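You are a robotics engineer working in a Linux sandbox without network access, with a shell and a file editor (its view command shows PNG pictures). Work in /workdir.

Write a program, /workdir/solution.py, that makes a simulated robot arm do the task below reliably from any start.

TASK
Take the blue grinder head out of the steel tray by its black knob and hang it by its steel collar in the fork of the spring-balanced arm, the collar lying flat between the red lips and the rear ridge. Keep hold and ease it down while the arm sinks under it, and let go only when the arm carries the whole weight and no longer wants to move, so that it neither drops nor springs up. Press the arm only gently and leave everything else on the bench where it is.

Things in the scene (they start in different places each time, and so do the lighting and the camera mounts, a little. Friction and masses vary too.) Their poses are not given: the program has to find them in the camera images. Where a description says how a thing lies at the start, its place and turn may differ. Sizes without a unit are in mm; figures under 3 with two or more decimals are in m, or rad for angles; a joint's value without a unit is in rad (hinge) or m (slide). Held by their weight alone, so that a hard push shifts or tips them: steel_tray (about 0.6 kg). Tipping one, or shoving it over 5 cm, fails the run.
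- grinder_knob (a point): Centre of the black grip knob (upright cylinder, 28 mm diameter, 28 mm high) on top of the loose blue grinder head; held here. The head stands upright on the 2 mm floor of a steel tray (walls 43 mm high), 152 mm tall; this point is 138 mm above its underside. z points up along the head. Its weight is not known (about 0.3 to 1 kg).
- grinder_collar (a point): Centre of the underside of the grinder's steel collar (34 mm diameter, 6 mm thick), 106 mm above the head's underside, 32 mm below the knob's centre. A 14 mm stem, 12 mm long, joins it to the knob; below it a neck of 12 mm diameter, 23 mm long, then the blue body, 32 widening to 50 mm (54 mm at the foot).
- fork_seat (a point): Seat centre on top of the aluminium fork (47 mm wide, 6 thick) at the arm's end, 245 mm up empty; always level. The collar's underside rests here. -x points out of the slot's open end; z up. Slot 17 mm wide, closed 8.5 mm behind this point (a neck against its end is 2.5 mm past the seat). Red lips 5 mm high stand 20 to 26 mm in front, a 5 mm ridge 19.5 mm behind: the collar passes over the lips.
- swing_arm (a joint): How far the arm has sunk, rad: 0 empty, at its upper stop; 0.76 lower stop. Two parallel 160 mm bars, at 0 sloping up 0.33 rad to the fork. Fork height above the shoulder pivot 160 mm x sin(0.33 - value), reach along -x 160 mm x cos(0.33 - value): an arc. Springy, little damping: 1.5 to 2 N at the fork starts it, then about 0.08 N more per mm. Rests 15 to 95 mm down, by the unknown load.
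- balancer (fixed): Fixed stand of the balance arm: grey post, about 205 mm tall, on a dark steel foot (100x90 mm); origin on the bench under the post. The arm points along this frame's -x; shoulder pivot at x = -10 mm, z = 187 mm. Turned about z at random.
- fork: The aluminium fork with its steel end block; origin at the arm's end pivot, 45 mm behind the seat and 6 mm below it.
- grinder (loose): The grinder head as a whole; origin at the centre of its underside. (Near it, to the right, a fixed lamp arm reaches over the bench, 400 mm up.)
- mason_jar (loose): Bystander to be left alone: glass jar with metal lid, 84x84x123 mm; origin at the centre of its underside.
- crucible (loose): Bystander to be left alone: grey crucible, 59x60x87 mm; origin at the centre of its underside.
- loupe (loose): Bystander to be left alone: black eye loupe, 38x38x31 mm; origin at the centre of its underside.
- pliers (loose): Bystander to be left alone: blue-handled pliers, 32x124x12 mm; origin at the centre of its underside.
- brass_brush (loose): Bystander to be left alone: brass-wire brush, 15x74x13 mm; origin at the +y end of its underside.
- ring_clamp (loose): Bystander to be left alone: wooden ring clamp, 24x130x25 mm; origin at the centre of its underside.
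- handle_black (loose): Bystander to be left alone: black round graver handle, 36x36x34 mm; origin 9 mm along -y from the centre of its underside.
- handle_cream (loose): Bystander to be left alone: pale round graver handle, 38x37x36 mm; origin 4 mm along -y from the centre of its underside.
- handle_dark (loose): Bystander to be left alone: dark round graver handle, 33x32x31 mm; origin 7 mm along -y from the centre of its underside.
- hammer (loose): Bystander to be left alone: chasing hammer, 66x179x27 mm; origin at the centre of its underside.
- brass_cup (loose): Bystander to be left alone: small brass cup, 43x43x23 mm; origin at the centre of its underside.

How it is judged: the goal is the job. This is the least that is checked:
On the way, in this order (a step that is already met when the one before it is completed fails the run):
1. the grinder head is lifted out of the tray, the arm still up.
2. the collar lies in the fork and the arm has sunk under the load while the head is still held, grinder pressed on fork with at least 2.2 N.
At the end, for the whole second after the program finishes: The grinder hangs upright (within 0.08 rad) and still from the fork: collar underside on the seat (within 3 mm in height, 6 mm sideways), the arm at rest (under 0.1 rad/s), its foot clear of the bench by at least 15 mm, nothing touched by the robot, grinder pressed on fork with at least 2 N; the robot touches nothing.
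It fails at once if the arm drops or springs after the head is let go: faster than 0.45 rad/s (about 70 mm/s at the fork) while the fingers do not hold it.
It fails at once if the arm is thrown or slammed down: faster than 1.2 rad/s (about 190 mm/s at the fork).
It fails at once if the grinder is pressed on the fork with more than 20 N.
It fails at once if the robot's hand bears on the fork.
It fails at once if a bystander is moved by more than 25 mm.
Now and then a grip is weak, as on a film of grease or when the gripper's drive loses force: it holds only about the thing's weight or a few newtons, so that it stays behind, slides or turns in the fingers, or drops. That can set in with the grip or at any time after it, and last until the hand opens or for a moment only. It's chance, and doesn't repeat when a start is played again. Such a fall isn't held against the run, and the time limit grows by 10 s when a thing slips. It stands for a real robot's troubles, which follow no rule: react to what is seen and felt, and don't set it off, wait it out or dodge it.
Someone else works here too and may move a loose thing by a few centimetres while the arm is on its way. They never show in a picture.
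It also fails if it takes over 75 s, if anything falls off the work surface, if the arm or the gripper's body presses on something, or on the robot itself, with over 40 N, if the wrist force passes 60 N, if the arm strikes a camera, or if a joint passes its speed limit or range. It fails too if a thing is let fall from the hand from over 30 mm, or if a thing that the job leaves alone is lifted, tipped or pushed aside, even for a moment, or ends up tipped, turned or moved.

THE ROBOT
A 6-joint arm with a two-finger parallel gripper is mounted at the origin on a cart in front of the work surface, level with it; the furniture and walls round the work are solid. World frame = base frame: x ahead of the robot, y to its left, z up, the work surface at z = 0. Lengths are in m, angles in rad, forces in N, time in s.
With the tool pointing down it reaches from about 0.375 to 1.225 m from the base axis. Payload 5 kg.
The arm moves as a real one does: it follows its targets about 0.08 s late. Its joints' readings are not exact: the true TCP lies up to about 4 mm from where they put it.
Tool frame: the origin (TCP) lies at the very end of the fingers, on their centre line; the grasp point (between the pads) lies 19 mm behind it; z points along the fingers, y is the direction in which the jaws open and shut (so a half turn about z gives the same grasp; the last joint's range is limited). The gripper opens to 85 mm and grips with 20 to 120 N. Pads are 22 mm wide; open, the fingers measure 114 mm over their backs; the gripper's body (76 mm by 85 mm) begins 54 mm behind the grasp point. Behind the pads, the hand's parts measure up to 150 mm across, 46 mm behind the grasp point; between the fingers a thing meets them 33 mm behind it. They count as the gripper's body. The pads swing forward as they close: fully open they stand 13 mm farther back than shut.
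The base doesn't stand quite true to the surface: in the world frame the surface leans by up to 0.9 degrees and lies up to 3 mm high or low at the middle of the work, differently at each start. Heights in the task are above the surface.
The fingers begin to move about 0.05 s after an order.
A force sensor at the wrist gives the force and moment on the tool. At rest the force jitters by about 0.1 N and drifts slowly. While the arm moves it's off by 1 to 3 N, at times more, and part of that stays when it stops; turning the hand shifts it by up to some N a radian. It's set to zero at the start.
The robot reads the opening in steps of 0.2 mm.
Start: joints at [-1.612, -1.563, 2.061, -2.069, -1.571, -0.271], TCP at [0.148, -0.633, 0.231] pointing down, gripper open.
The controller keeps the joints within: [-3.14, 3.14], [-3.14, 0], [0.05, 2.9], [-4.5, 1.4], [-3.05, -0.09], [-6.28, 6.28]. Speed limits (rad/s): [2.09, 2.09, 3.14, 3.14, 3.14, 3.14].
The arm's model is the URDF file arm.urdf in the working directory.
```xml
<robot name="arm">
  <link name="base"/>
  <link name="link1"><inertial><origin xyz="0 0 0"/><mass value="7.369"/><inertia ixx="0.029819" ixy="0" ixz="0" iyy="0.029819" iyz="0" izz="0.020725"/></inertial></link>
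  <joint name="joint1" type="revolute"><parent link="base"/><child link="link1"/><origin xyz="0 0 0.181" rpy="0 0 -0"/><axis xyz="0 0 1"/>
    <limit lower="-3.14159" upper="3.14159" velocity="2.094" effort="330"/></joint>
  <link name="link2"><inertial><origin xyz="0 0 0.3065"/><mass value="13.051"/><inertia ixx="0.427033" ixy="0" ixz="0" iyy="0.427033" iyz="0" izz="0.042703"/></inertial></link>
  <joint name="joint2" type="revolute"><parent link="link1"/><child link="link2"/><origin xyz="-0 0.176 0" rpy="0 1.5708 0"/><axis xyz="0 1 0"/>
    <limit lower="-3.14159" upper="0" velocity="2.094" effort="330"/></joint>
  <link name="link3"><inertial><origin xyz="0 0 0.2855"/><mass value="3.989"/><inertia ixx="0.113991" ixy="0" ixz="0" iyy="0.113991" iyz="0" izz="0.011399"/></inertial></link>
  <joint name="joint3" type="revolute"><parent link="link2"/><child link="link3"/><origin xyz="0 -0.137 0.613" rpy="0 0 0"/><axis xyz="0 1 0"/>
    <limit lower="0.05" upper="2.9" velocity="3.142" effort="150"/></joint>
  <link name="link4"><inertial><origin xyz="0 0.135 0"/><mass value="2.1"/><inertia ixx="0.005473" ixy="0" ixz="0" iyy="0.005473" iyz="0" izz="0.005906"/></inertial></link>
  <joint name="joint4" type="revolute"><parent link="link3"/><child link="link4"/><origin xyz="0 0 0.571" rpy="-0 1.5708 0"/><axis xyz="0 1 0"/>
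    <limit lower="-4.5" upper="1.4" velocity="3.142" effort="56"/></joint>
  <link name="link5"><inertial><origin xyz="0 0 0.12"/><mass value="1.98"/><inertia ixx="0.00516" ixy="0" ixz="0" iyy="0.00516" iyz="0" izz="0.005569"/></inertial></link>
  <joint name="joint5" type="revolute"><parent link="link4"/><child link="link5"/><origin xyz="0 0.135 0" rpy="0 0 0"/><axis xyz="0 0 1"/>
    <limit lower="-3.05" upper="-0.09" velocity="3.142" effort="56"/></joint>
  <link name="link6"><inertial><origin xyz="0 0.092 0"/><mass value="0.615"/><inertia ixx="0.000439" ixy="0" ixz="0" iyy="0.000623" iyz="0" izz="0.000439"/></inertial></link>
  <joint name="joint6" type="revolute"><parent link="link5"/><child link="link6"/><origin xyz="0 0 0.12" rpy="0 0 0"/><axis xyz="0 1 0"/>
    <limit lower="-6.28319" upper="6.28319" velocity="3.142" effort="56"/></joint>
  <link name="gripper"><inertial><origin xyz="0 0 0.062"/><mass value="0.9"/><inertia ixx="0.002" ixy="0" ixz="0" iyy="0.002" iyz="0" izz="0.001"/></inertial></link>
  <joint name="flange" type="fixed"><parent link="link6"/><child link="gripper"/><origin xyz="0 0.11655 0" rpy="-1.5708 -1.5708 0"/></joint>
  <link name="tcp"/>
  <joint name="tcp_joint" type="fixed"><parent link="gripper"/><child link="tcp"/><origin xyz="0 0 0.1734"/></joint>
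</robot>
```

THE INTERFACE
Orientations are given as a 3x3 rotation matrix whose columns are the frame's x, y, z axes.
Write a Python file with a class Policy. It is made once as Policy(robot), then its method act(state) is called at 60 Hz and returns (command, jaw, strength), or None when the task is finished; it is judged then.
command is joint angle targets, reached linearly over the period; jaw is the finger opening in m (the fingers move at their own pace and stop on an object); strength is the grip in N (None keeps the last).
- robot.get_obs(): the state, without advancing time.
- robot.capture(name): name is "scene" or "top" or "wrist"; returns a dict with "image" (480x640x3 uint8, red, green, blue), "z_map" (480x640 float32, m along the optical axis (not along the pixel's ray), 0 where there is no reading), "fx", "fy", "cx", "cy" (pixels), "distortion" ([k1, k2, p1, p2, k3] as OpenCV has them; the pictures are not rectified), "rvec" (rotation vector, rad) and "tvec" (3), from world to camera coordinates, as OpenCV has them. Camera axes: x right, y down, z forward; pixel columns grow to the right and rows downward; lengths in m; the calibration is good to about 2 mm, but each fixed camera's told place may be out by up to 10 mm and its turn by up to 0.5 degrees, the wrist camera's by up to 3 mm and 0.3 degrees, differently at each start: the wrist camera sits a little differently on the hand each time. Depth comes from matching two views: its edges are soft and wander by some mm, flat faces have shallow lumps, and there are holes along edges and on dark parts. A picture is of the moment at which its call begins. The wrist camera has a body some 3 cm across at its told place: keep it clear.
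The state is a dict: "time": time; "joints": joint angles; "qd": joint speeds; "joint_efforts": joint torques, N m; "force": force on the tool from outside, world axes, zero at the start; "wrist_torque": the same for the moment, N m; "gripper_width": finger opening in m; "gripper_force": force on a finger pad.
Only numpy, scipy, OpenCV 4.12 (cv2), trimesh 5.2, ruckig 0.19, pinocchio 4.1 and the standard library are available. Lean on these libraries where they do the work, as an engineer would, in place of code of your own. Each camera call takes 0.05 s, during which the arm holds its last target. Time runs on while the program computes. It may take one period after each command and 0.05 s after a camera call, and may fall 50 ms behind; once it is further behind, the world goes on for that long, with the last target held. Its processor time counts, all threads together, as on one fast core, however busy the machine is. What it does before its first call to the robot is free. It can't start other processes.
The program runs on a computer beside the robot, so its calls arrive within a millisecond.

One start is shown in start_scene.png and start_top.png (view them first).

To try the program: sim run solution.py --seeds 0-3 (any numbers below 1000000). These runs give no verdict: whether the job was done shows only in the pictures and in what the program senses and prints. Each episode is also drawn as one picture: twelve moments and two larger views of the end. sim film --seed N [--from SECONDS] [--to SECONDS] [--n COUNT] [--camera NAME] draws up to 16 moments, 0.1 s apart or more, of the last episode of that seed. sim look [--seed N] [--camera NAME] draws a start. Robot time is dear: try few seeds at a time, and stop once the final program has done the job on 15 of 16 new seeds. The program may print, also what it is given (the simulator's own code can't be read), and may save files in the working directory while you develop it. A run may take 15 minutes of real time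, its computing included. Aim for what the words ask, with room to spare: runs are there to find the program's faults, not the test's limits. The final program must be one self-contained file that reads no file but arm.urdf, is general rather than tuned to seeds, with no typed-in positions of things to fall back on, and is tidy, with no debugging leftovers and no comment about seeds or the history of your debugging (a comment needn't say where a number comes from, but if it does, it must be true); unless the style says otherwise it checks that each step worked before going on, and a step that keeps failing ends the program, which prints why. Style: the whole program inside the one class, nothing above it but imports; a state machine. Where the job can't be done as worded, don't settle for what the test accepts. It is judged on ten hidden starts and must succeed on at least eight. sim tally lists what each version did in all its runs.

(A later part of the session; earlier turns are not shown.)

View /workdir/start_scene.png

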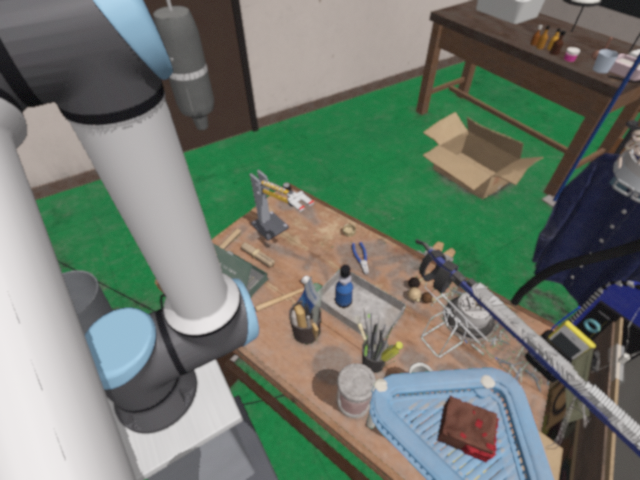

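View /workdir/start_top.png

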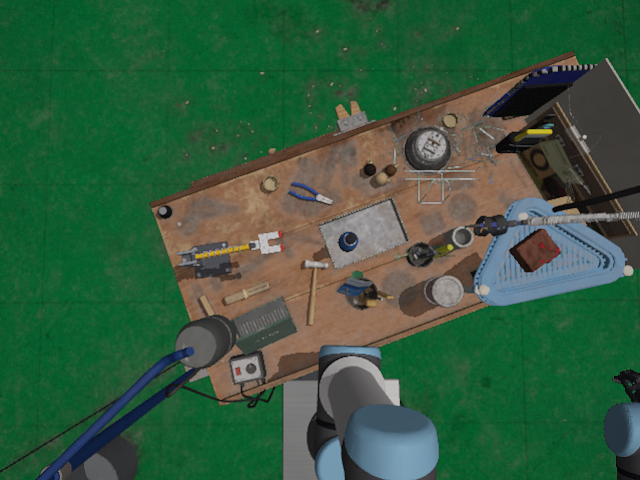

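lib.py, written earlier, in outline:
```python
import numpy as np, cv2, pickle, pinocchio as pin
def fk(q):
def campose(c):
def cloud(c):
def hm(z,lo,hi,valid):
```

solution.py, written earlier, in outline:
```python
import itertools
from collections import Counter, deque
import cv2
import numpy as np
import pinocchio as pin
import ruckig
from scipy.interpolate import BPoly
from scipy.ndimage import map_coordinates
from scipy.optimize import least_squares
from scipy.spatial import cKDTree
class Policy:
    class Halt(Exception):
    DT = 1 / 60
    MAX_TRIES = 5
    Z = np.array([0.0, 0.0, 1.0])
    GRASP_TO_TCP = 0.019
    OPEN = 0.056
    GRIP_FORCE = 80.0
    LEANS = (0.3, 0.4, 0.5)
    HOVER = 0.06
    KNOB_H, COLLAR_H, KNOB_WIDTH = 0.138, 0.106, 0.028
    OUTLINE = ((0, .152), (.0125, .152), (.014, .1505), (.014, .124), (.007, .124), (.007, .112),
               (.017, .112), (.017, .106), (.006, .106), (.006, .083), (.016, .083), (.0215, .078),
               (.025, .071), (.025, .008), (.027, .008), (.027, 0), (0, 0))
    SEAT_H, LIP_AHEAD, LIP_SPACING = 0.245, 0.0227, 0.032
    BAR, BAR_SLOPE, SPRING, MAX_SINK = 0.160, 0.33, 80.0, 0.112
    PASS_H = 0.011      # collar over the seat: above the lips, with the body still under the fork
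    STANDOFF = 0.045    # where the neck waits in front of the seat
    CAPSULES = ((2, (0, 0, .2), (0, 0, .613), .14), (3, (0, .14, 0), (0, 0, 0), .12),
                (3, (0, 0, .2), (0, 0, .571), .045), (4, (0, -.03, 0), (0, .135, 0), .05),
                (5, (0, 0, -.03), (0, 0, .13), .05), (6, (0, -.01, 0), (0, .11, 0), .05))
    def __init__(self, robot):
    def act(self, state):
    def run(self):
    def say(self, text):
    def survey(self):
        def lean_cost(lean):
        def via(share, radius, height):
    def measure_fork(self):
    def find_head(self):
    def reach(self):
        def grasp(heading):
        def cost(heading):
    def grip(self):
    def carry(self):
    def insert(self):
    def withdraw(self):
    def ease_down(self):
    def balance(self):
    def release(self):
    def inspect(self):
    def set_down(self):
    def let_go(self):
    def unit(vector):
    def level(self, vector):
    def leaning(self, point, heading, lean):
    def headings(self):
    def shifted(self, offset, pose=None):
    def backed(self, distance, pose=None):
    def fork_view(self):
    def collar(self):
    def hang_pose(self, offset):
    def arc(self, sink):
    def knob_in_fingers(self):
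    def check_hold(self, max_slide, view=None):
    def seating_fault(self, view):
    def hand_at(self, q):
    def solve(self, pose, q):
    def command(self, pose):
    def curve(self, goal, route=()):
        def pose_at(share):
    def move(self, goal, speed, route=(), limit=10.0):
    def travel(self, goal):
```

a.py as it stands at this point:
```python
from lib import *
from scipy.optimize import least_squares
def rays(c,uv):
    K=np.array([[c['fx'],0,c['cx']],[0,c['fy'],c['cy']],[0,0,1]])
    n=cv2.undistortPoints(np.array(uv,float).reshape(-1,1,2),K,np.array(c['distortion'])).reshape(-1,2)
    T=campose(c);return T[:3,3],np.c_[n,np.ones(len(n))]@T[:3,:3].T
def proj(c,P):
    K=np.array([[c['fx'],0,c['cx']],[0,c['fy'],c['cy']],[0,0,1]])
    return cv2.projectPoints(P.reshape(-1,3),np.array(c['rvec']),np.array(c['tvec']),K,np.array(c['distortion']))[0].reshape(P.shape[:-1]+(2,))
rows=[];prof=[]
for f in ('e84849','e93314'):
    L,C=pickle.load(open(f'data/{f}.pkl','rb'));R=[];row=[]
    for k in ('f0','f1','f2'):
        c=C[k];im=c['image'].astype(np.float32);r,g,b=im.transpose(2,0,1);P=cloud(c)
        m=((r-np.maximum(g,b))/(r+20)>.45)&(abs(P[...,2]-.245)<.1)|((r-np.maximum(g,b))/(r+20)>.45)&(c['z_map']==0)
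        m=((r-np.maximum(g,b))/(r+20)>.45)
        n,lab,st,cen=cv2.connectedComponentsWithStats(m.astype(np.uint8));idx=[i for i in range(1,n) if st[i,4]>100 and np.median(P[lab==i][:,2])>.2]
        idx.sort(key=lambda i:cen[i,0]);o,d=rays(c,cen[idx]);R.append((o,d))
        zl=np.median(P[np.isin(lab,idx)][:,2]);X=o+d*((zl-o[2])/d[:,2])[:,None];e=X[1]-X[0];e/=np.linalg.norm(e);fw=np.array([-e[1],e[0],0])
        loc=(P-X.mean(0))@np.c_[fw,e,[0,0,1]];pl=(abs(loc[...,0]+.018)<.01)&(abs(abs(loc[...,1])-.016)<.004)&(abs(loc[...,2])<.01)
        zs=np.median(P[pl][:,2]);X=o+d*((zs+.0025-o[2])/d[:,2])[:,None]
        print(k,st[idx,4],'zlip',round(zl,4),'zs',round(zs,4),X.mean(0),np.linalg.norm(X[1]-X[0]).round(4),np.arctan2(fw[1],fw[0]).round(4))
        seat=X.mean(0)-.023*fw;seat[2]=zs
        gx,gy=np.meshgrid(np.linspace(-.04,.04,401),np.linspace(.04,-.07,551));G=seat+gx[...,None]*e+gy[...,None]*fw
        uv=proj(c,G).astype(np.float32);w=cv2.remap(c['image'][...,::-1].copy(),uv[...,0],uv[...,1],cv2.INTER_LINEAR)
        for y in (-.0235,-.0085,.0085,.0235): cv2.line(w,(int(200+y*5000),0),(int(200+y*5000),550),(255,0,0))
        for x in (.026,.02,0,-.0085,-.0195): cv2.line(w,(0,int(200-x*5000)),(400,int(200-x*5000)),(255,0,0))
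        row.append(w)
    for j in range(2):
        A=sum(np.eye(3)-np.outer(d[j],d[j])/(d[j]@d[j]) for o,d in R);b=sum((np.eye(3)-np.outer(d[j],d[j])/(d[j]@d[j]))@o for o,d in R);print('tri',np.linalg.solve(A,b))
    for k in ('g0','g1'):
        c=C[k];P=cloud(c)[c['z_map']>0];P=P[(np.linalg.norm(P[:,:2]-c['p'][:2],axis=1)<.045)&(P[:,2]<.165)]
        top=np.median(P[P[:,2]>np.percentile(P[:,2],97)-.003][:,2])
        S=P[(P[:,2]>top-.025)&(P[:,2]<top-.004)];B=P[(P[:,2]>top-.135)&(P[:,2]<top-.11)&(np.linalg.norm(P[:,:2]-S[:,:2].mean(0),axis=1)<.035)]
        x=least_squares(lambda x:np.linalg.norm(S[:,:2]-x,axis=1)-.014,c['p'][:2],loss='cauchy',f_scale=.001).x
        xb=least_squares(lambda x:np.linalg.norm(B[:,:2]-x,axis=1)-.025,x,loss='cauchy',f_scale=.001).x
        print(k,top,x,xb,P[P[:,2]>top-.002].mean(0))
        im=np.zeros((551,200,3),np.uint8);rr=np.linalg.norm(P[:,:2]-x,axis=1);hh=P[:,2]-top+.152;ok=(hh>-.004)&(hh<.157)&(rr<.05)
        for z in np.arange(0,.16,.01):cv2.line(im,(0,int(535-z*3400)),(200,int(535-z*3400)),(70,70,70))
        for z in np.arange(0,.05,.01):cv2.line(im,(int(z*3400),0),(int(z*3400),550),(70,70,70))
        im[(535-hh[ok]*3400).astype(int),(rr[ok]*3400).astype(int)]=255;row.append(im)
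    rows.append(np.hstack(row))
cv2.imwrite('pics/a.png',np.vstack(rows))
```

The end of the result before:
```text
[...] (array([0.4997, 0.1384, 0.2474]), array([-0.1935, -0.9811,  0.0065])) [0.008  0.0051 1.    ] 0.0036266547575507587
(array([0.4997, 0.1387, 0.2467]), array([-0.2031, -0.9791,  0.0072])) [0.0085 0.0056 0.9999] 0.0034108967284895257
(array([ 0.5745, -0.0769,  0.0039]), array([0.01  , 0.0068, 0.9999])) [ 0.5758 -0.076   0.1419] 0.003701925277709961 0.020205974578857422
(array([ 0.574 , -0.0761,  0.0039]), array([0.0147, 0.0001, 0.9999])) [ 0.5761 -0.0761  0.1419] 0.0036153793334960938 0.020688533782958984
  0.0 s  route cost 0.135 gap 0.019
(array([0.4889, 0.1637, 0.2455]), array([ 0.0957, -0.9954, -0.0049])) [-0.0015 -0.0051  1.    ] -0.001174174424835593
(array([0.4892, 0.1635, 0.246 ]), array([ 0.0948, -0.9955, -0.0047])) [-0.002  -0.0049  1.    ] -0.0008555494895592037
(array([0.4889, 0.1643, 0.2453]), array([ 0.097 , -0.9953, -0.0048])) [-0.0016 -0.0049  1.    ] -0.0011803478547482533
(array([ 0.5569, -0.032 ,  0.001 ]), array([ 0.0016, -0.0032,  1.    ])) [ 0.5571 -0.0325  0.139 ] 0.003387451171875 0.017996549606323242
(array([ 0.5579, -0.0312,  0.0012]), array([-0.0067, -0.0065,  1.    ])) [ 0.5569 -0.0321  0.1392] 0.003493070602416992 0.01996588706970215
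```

```bash
cd /workdir; cat > a.py <<'E'
from lib import *
import solution
class R:
    def __init__(s,d):s.d=d
    def capture(s,n):return s.d[n]
for k in range(4):
    d=pickle.load(open(f'data/p{k}.pkl','rb'));P=solution.Policy(R(d))
    for i in range(12): P.act(d['st'])
    i=0
    while P.act(d['st']) is not None and i<300:
        i+=1
        if i%20==0:
            B=P.robot_balls(P.q);dd,ix=P.obstacles.query(B[:,:3]);g=dd-B[:,3];j=g.argmin();j2=g[12:].argmin()+12
            print(P.pose.translation,j,g[j].round(3),P.obstacles.data[ix[j]],'|',j2,g[j2].round(3),P.obstacles.data[ix[j2]],B[5,:3])
        if np.linalg.norm(P.pose.translation-P.fork_view().translation)<1e-3:break
E
python3 a.py
```

```text
  0.0 s  route cost 0.142 gap 0.018
[ 0.1727 -0.6183  0.2947] 4 0.069 [0.2941 0.1867 0.6807] | 40 0.202 [ 0.3885 -0.5302  0.2105] [0.176  0.0193 0.7937]
[ 0.2534 -0.5471  0.3352] 4 0.027 [0.2941 0.1867 0.6807] | 40 0.143 [ 0.3919 -0.5186  0.2163] [0.1647 0.0915 0.7903]
[ 0.3194 -0.4535  0.3551] 4 0.02 [0.2917 0.1982 0.708 ] | 40 0.112 [ 0.3926 -0.442   0.2298] [0.1349 0.1645 0.7822]
[ 0.3668 -0.348   0.3672] 3 0.042 [0.2837 0.218  0.6314] | 42 0.083 [ 0.5019 -0.3001  0.4195] [0.0857 0.2318 0.769 ]
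[ 0.4001 -0.2367  0.3748] 42 0.044 [ 0.5032 -0.2612  0.416 ] | 42 0.044 [ 0.5032 -0.2612  0.416 ] [0.0184 0.282  0.7527]
[ 0.4265 -0.1233  0.3778] 39 0.075 [ 0.5095 -0.2631  0.4476] | 39 0.075 [ 0.5095 -0.2631  0.4476] [-0.0594  0.3008  0.7402]
[ 0.4547 -0.0105  0.3725] 0 0.124 [0.173  0.4077 0.3545] | 39 0.129 [ 0.5265 -0.2512  0.4438] [-0.1252  0.2783  0.741 ]
[0.4907 0.096  0.3455] 40 0.088 [0.5208 0.1378 0.245 ] | 40 0.088 [0.5208 0.1378 0.245 ] [-0.1424  0.2298  0.7586]
[0.5021 0.1463 0.3057] 40 0.042 [0.5252 0.1513 0.245 ] | 40 0.042 [0.5252 0.1513 0.245 ] [-0.1308  0.2086  0.7693]
  0.0 s  route cost 0.122 gap 0.025
[ 0.1726 -0.6189  0.2944] 3 0.078 [0.2924 0.1953 0.6566] | 40 0.205 [ 0.403  -0.562   0.2094] [0.176  0.0185 0.7937]
[ 0.2558 -0.5514  0.3348] 3 0.039 [0.2924 0.1953 0.6566] | 40 0.144 [ 0.3955 -0.4987  0.2237] [0.1656 0.0869 0.7907]
[ 0.3273 -0.4624  0.3547] 3 0.025 [0.2924 0.1953 0.6566] | 40 0.113 [ 0.3936 -0.4688  0.2264] [0.1378 0.1548 0.7842]
[ 0.3807 -0.3601  0.3671] 3 0.047 [0.2937 0.1978 0.6437] | 42 0.086 [ 0.529  -0.3709  0.423 ] [0.0919 0.2181 0.7732]
[ 0.4168 -0.25    0.3748] 42 0.036 [ 0.5109 -0.2563  0.4005] | 42 0.036 [ 0.5109 -0.2563  0.4005] [0.0285 0.2692 0.7585]
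[ 0.4403 -0.1364  0.3778] 43 0.085 [ 0.5269 -0.2454  0.4302] | 43 0.085 [ 0.5269 -0.2454  0.4302] [-0.0481  0.2968  0.7434]
[ 0.4582 -0.022   0.372 ] 1 0.128 [0.1636 0.4204 0.4319] | 39 0.134 [ 0.5269 -0.2454  0.4302] [-0.1241  0.2893  0.7357]
[0.4796 0.0869 0.3426] 40 0.084 [0.5117 0.1172 0.245 ] | 40 0.084 [0.5117 0.1172 0.245 ] [-0.1663  0.2479  0.7446]
  0.0 s  route cost 0.293 gap 0.000
[ 0.169  -0.6216  0.2984] 3 0.058 [0.2767 0.1837 0.6355] | 40 0.207 [ 0.3969 -0.5531  0.211 ] [0.1761 0.0178 0.7937]
[ 0.2425 -0.5562  0.3578] 3 0.016 [0.2767 0.1837 0.6355] | 40 0.165 [ 0.3997 -0.5301  0.225 ] [0.166  0.0907 0.7901]
[ 0.3051 -0.4646  0.3921] 3 0.0 [0.2701 0.1904 0.5857] | 40 0.152 [ 0.3846 -0.4372  0.228 ] [0.1376 0.166  0.7812]
[ 0.3574 -0.3625  0.4114] 2 0.021 [0.2713 0.1965 0.575 ] | 42 0.097 [ 0.5177 -0.3485  0.4572] [0.0906 0.2297 0.769 ]
[ 0.4095 -0.2585  0.4186] 42 0.038 [ 0.5039 -0.2613  0.4368] | 42 0.038 [ 0.5039 -0.2613  0.4368] [0.0311 0.2639 0.7608]
[ 0.4714 -0.1602  0.4135] 39 0.048 [ 0.5153 -0.2645  0.454 ] | 39 0.048 [ 0.5153 -0.2645  0.454 ] [-0.0171  0.2554  0.7651]
[ 0.5481 -0.075   0.3944] 39 0.06 [ 0.5281 -0.2437  0.4383] | 39 0.06 [ 0.5281 -0.2437  0.4383] [-0.0187  0.2161  0.7807]
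[ 0.6335 -0.0056  0.357 ] 2 0.088 [0.2701 0.1904 0.5857] | 40 0.095 [0.6565 0.0278 0.245 ] [0.033  0.1764 0.793 ]
[0.671  0.0411 0.3077] 40 0.044 [0.6927 0.0513 0.245 ] | 40 0.044 [0.6927 0.0513 0.245 ] [0.0725 0.1617 0.7937]
  0.0 s  route cost 0.133 gap 0.018
[ 0.1712 -0.6207  0.2956] 4 0.072 [0.2973 0.1875 0.6989] | 40 0.199 [ 0.3893 -0.5351  0.2224] [0.1761 0.017  0.7937]
[ 0.2512 -0.5522  0.3385] 4 0.03 [0.2973 0.1875 0.6989] | 40 0.134 [ 0.3826 -0.5104  0.2294] [0.1662 0.087  0.7906]
[ 0.3149 -0.458   0.3587] 4 0.02 [0.2973 0.1875 0.6989] | 40 0.113 [ 0.3775 -0.4441  0.2301] [0.1384 0.1628 0.7819]
[ 0.3599 -0.352   0.3705] 3 0.045 [0.2919 0.222  0.5929] | 42 0.097 [ 0.506  -0.3079  0.4312] [0.0911 0.2358 0.7665]
[ 0.3941 -0.2415  0.377 ] 5 0.048 [0.1709 0.4067 0.722 ] | 43 0.051 [ 0.5034 -0.2729  0.4472] [0.0249 0.2917 0.7476]
[ 0.4293 -0.1313  0.3758] 2 0.093 [0.1726 0.4079 0.4808] | 39 0.095 [ 0.5034 -0.2729  0.4472] [-0.0519  0.3105  0.7357]
[ 0.4786 -0.0299  0.3549] 40 0.104 [0.5284 0.0165 0.245 ] | 40 0.104 [0.5284 0.0165 0.245 ] [-0.1024  0.279   0.7453]
[0.5136 0.029  0.3087] 40 0.045 [0.5376 0.0274 0.245 ] | 40 0.045 [0.5376 0.0274 0.245 ] [-0.0992  0.2447  0.7615]
```

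```bash
cd /workdir; cat solution.py devtail.py > dev.py; time sim run dev.py --seeds 0-1
```

```text
seed 0: ran (26.52 s, 0.39 s of it while the program computed)
  peaks (forces smoothed over 0.04 s; joint_speed as a share of its limit): {'wrist_N': 7.46, 'joint_speed': 0.3}
  printed:
    id 88108
      0.1 s  route cost 0.158 gap 0.015
      3.8 s  fork seat at [0.5106 0.0496 0.2493]
      3.8 s  route cost 0.021 gap 0.044
      5.5 s  route cost 0.022 gap 0.051
     11.4 s  slide 0.6 tilt 0.006 knob [0.2 2.6 1.6] w 26.2
     11.4 s  holding the head, 6.52 N
     11.4 s  route cost 0.109 gap 0.010
     13.9 s  slide 0.7 tilt 0.001 knob [0.4 2.6 1.7] w 26.2
     16.1 s  slide 0.6 tilt 0.003 knob [0.3 2.9 1.6] w 26.2
     16.1 s  collar from seat [-0.3  0.2 10.6] mm; fork [-0.  -0.1  0.5]
     20.4 s  sink 55.3 F [-0.18  0.27 -0.6 ] drive 0.60 wrist [-0.29  0.48 -0.32] y [-0.67  0.18 -0.  ]
     21.7 s  sink 62.1 F [-0.58  0.19 -0.07] drive 0.07 wrist [-0.77  0.32  0.19] y [-0.69  0.2  -0.  ]
     22.5 s  sink 62.8 F [-0.37  0.08 -0.01] drive 0.00 wrist [-0.49  0.27  0.26] y [-0.73  0.21 -0.  ]
     22.5 s  collar 0.3 mm beside and -0.4 mm above the seat, tilt 0.002 rad, fork 61.9 mm down
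     25.2 s  collar 0.2 mm beside and -0.1 mm above the seat, tilt 0.001 rad, fork 62.2 mm down
     25.2 s  DONE: the head hangs; it moved 0.3 mm on release
seed 1: ran (27.87 s, 0.39 s of it while the program computed)
  peaks (forces smoothed over 0.04 s; joint_speed as a share of its limit): {'wrist_N': 8.01, 'joint_speed': 0.36}
  printed:
    id 84849
      0.1 s  route cost 0.117 gap 0.025
      4.0 s  fork seat at [0.4997 0.1383 0.2476]
      4.0 s  route cost 0.027 gap 0.050
      6.1 s  route cost 0.016 gap 0.056
     11.9 s  slide 1.0 tilt 0.005 knob [ 0.7 -0.   1.8] w 26.2
     11.9 s  holding the head, 7.09 N
     11.9 s  route cost 0.101 gap 0.012
     14.9 s  slide 1.0 tilt 0.007 knob [0.5 0.1 2. ] w 26.2
     17.3 s  slide 1.1 tilt 0.005 knob [ 0.6 -0.1  2. ] w 26.2
     17.3 s  collar from seat [ 0.   0.  11.1] mm; fork [ 0.1 -0.  -0.1]
     21.8 s  sink 62.9 F [-0.54 -0.1  -0.58] drive 0.57 wrist [-0.48  0.05 -0.29] y [-0.47  0.07  0.  ]
     23.1 s  sink 69.3 F [-0.66 -0.37 -0.08] drive 0.03 wrist [-0.55 -0.13  0.23] y [-0.51  0.06  0.  ]
     23.9 s  sink 69.7 F [-0.33 -0.06 -0.03] drive 0.02 wrist [-0.17  0.17  0.31] y [-0.56  0.03  0.  ]
     23.9 s  collar 0.2 mm beside and -0.5 mm above the seat, tilt 0.007 rad, fork 68.6 mm down
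     26.5 s  collar 0.3 mm beside and -0.5 mm above the seat, tilt 0.003 rad, fork 68.6 mm down
     26.5 s  DONE: the head hangs; it moved 0.8 mm on release
seed 0 drawn, picture: /workdir/pics/film_10_0.png
seed 1 drawn, picture: /workdir/pics/film_10_1.png
2 run

real	0m56.442s
user	0m0.027s
sys	0m0.011s
```

View /workdir/pics/film_10_0.png

```bash
cd /workdir; cat > show.py <<'E'
from lib import *
import sys
L,C=pickle.load(open(f'data/r{sys.argv[1]}.pkl','rb'))
t0,t1=(float(sys.argv[2]),float(sys.argv[3])) if len(sys.argv)>2 else (0,99)
L=[l for l in L if t0<l['time']<t1];g=lambda k:np.array([l[k] for l in L]);t=g('time')
cv2.imwrite('pics/a.png',plot(t,[('z',g('p')[:,2]),('F',g('force')),('T',g('wrist_torque')),('w',g('gripper_width')*1e3),('gf',g('gripper_force'))]))
ims=[]
for c in C:
    if c['name']=='wrist' and t0<c['t']<t1:
        im=c['image'][...,::-1].copy();cv2.putText(im,'%.1f'%c['t'],(5,25),0,1,(0,255,255),2);ims.append(cv2.resize(im,(480,360)))
ims+=[np.zeros_like(ims[0])]*(-len(ims)%4)
cv2.imwrite('pics/b.png',np.vstack([np.hstack(ims[i:i+4]) for i in range(0,len(ims),4)]))
E
python3 show.py 88108
```

View /workdir/pics/a.png

View /workdir/pics/b.png

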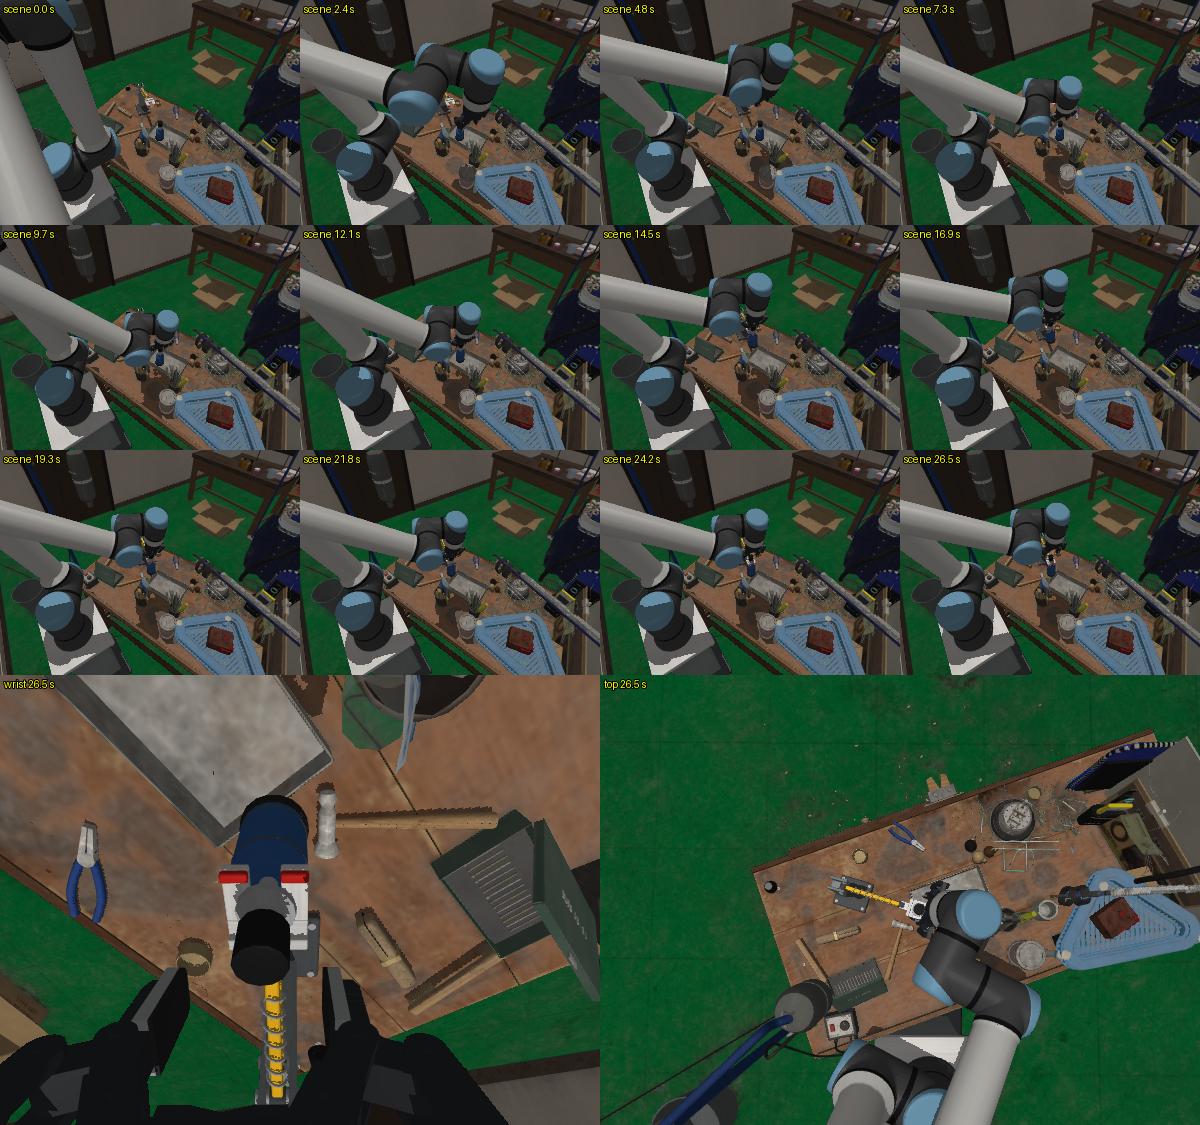

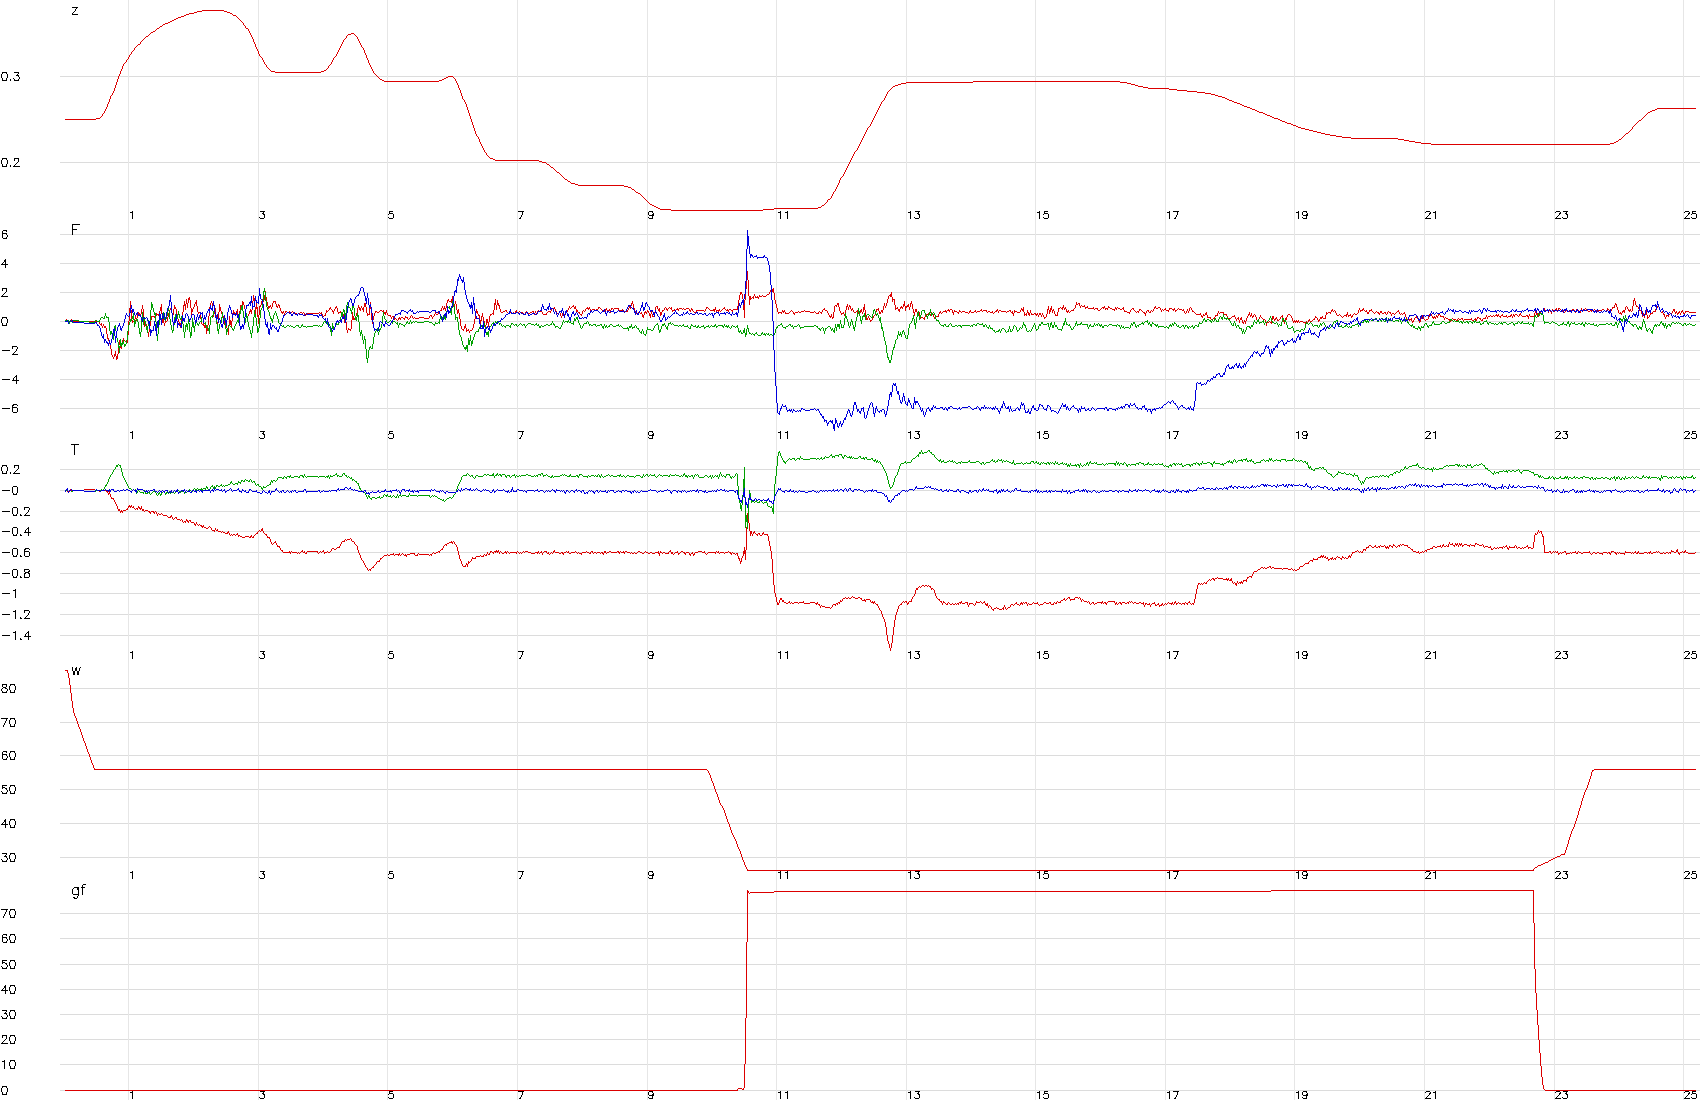

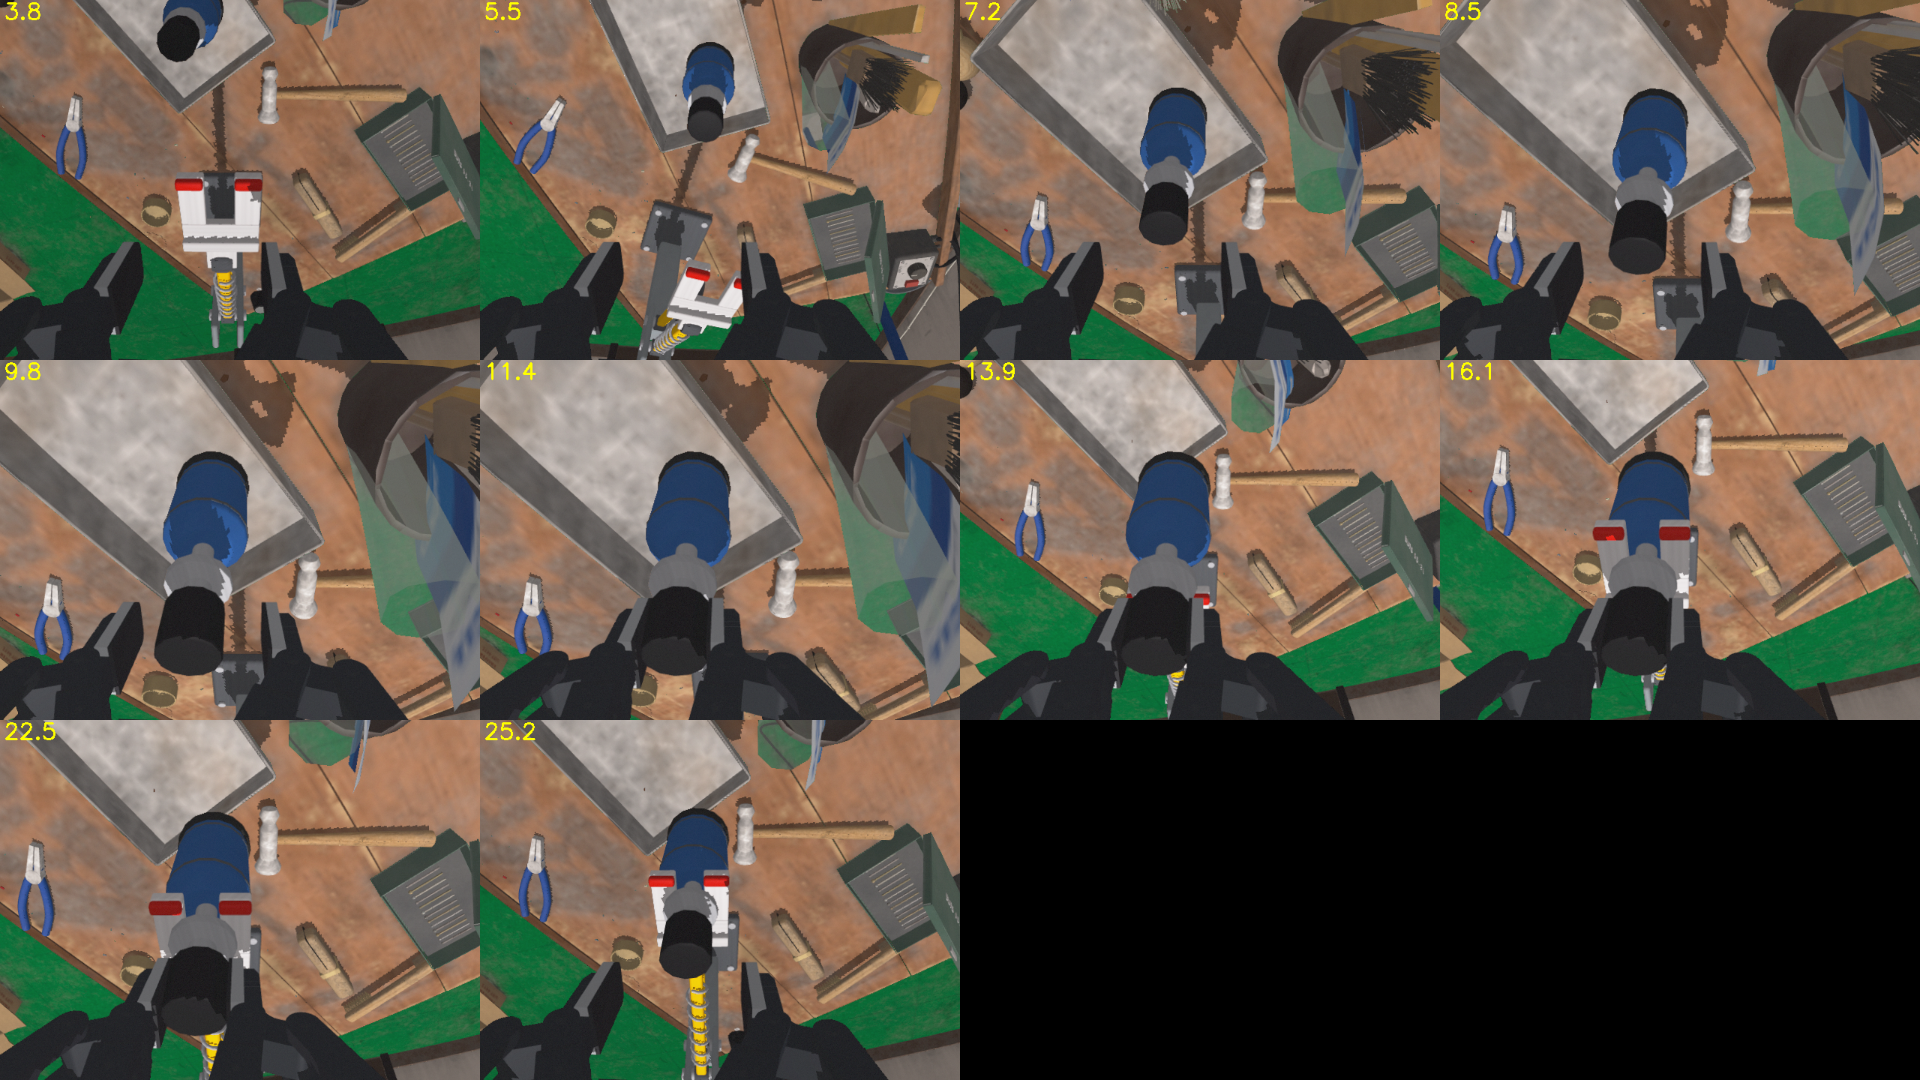

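```bash
cd /workdir; time sim run dev.py --seeds 5,7,16,22
```

```text
seed 5: ran (42.76 s, 0.61 s of it while the program computed)
  peaks (forces smoothed over 0.04 s; joint_speed as a share of its limit): {'wrist_N': 7.2, 'joint_speed': 0.29}
  printed:
    id 83914
      0.1 s  route cost 0.180 gap 0.011
      3.6 s  fork seat at [0.485  0.0101 0.2423]
      3.6 s  route cost 0.029 gap 0.052
      5.8 s  route cost 0.025 gap 0.051
     12.4 s  slide 1.0 tilt 0.002 knob [-0.1  2.7  2.1] w 26.2
     12.4 s  holding the head, 5.43 N
     12.4 s  route cost 0.110 gap 0.014
     15.2 s  slide 8.5 tilt 0.006 knob [2.8 2.4 9. ] w 25.8
     15.2 s  the knob has slid 8 mm in the fingers
     19.2 s  route cost 0.050 gap 0.030
     20.9 s  route cost 0.037 gap 0.042
     27.7 s  slide 0.6 tilt 0.005 knob [-0.2  2.2  1.8] w 26.2
     27.7 s  holding the head, 5.47 N
     27.7 s  route cost 0.103 gap 0.014
     30.5 s  slide 0.8 tilt 0.001 knob [0.1 2.4 1.9] w 26.2
     32.8 s  slide 0.6 tilt 0.004 knob [0.  2.6 1.7] w 26.2
     32.8 s  collar from seat [ 0.1  0.  10.7] mm; fork [-0.1 -0.1  0.4]
     36.7 s  sink 43.2 F [-0.15 -0.33 -0.46] drive 0.47 wrist [-0.05  0.   -0.26] y [-0.12  0.2   0.  ]
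     37.9 s  sink 48.5 F [-0.08 -0.06 -0.08] drive 0.08 wrist [-0.15  0.02  0.02] y [-0.14  0.18  0.  ]
     38.8 s  sink 49.4 F [-0.06 -0.02 -0.01] drive 0.01 wrist [-0.25  0.15  0.11] y [-0.14  0.17  0.  ]
     38.8 s  collar 0.2 mm beside and -0.5 mm above the seat, tilt 0.003 rad, fork 48.5 mm down
     41.4 s  collar 0.3 mm beside and -0.3 mm above the seat, tilt 0.004 rad, fork 48.6 mm down
     41.4 s  DONE: the head hangs; it moved 0.4 mm on release
seed 7: ran (25.39 s, 0.38 s of it while the program computed)
  peaks (forces smoothed over 0.04 s; joint_speed as a share of its limit): {'wrist_N': 4.26, 'joint_speed': 0.27}
  printed:
    id 55144
      0.1 s  route cost 0.336 gap -0.001
      3.6 s  fork seat at [0.4269 0.0096 0.2456]
      3.6 s  route cost 0.023 gap 0.048
      5.3 s  route cost 0.018 gap 0.044
     11.5 s  slide 0.4 tilt 0.003 knob [0.5 0.5 1.3] w 26.6
     11.5 s  holding the head, 3.45 N
     11.5 s  route cost 0.981 gap -0.024
     14.0 s  slide 0.4 tilt 0.007 knob [0.4 1.1 1.4] w 26.6
     16.4 s  slide 0.3 tilt 0.000 knob [0.3 0.8 1.2] w 26.6
     16.4 s  collar from seat [ 0.2  0.1 10.6] mm; fork [-0.  -0.2  0.5]
     19.3 s  sink 15.0 F [-0.24  0.01 -0.54] drive 0.55 wrist [-0.26  0.05 -0.52] y [-0.14  0.11 -0.  ]
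     20.6 s  sink 21.2 F [-0.41  0.06 -0.09] drive 0.09 wrist [-0.44  0.23  0.08] y [-0.16  0.11 -0.  ]
     21.4 s  sink 22.3 F [-0.24  0.1  -0.01] drive 0.01 wrist [-0.3   0.24  0.13] y [-0.2   0.11 -0.  ]
     21.4 s  collar 0.1 mm beside and -0.3 mm above the seat, tilt 0.007 rad, fork 21.7 mm down
     24.0 s  collar 0.4 mm beside and -0.1 mm above the seat, tilt 0.002 rad, fork 22.0 mm down
     24.0 s  DONE: the head hangs; it moved 0.8 mm on release
seed 16: ran (27.3 s, 0.35 s of it while the program computed)
  peaks (forces smoothed over 0.04 s; joint_speed as a share of its limit): {'wrist_N': 4.91, 'joint_speed': 0.35}
  printed:
    id 74386
      0.1 s  route cost 0.147 gap 0.017
      4.1 s  fork seat at [0.4291 0.1989 0.2503]
      4.1 s  route cost 0.033 gap 0.043
      6.4 s  route cost 0.017 gap 0.052
     12.6 s  slide 0.6 tilt 0.004 knob [0.4 1.4 1.6] w 26.0
     12.6 s  holding the head, 4.04 N
     12.6 s  route cost 0.099 gap 0.014
     15.7 s  slide 0.8 tilt 0.003 knob [0.5 1.4 1.7] w 26.0
     18.0 s  slide 0.7 tilt 0.003 knob [0.5 1.2 1.7] w 26.0
     18.0 s  collar from seat [-0.2  0.  11. ] mm; fork [ 0.3 -0.   0.1]
     21.0 s  sink 21.0 F [-0.43 -0.22 -0.63] drive 0.69 wrist [-0.28 -0.13 -0.57] y [-0.14  0.09 -0.  ]
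     22.4 s  sink 28.8 F [-0.38 -0.09 -0.09] drive 0.11 wrist [-0.54  0.15  0.07] y [-0.17  0.07 -0.  ]
     23.3 s  sink 30.1 F [-0.22 -0.01 -0.02] drive 0.03 wrist [-0.28  0.32  0.05] y [-0.21  0.06 -0.  ]
     23.3 s  collar 0.3 mm beside and -0.3 mm above the seat, tilt 0.001 rad, fork 29.4 mm down
     25.9 s  collar 0.5 mm beside and -0.3 mm above the seat, tilt 0.002 rad, fork 29.6 mm down
     25.9 s  DONE: the head hangs; it moved 0.9 mm on release
seed 22: ran (28.44 s, 0.33 s of it while the program computed)
  peaks (forces smoothed over 0.04 s; joint_speed as a share of its limit): {'wrist_N': 9.75, 'joint_speed': 0.36}
  printed:
    id 70149
      0.1 s  route cost 0.127 gap 0.026
      4.1 s  fork seat at [0.5211 0.2018 0.2438]
      4.1 s  route cost 0.024 gap 0.046
      6.0 s  route cost 0.010 gap 0.073
     11.7 s  slide 1.1 tilt 0.006 knob [0.2 2.3 2.1] w 26.2
     11.7 s  holding the head, 8.70 N
     11.7 s  route cost 0.129 gap 0.010
     14.5 s  slide 1.2 tilt 0.002 knob [0.4 2.4 2.2] w 26.2
     16.8 s  slide 1.0 tilt 0.000 knob [0.5 2.5 2. ] w 26.2
     16.8 s  collar from seat [-0.3  0.2 10.8] mm; fork [ 0.2 -0.1  0.3]
     21.8 s  sink 82.8 F [-0.51 -0.29 -0.56] drive 0.48 wrist [-0.53 -0.23 -0.43] y [-0.76  0.15  0.  ]
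     23.1 s  sink 88.2 F [-0.54 -0.43 -0.1 ] drive -0.02 wrist [-0.54 -0.4   0.08] y [-0.8   0.13  0.  ]
     23.8 s  sink 88.0 F [-0.18 -0.82 -0.2 ] drive 0.01 wrist [-0.23 -0.76  0.01] y [-0.84  0.1   0.  ]
     24.4 s  sink 88.1 F [-0.11 -0.21 -0.05] drive 0.00 wrist [-0.18 -0.15  0.22] y [-0.85  0.03  0.  ]
     24.4 s  collar 0.3 mm beside and -0.5 mm above the seat, tilt 0.003 rad, fork 86.9 mm down
     27.1 s  collar 0.2 mm beside and -0.7 mm above the seat, tilt 0.005 rad, fork 86.8 mm down
     27.1 s  DONE: the head hangs; it moved 0.7 mm on release
seed 5 drawn, picture: /workdir/pics/film_14_5.png
seed 7 drawn, picture: /workdir/pics/film_14_7.png
seed 16 drawn, picture: /workdir/pics/film_14_16.png
seed 22 drawn, picture: /workdir/pics/film_14_22.png
4 run

real	1m50.855s
user	0m0.041s
sys	0m0.015s
```

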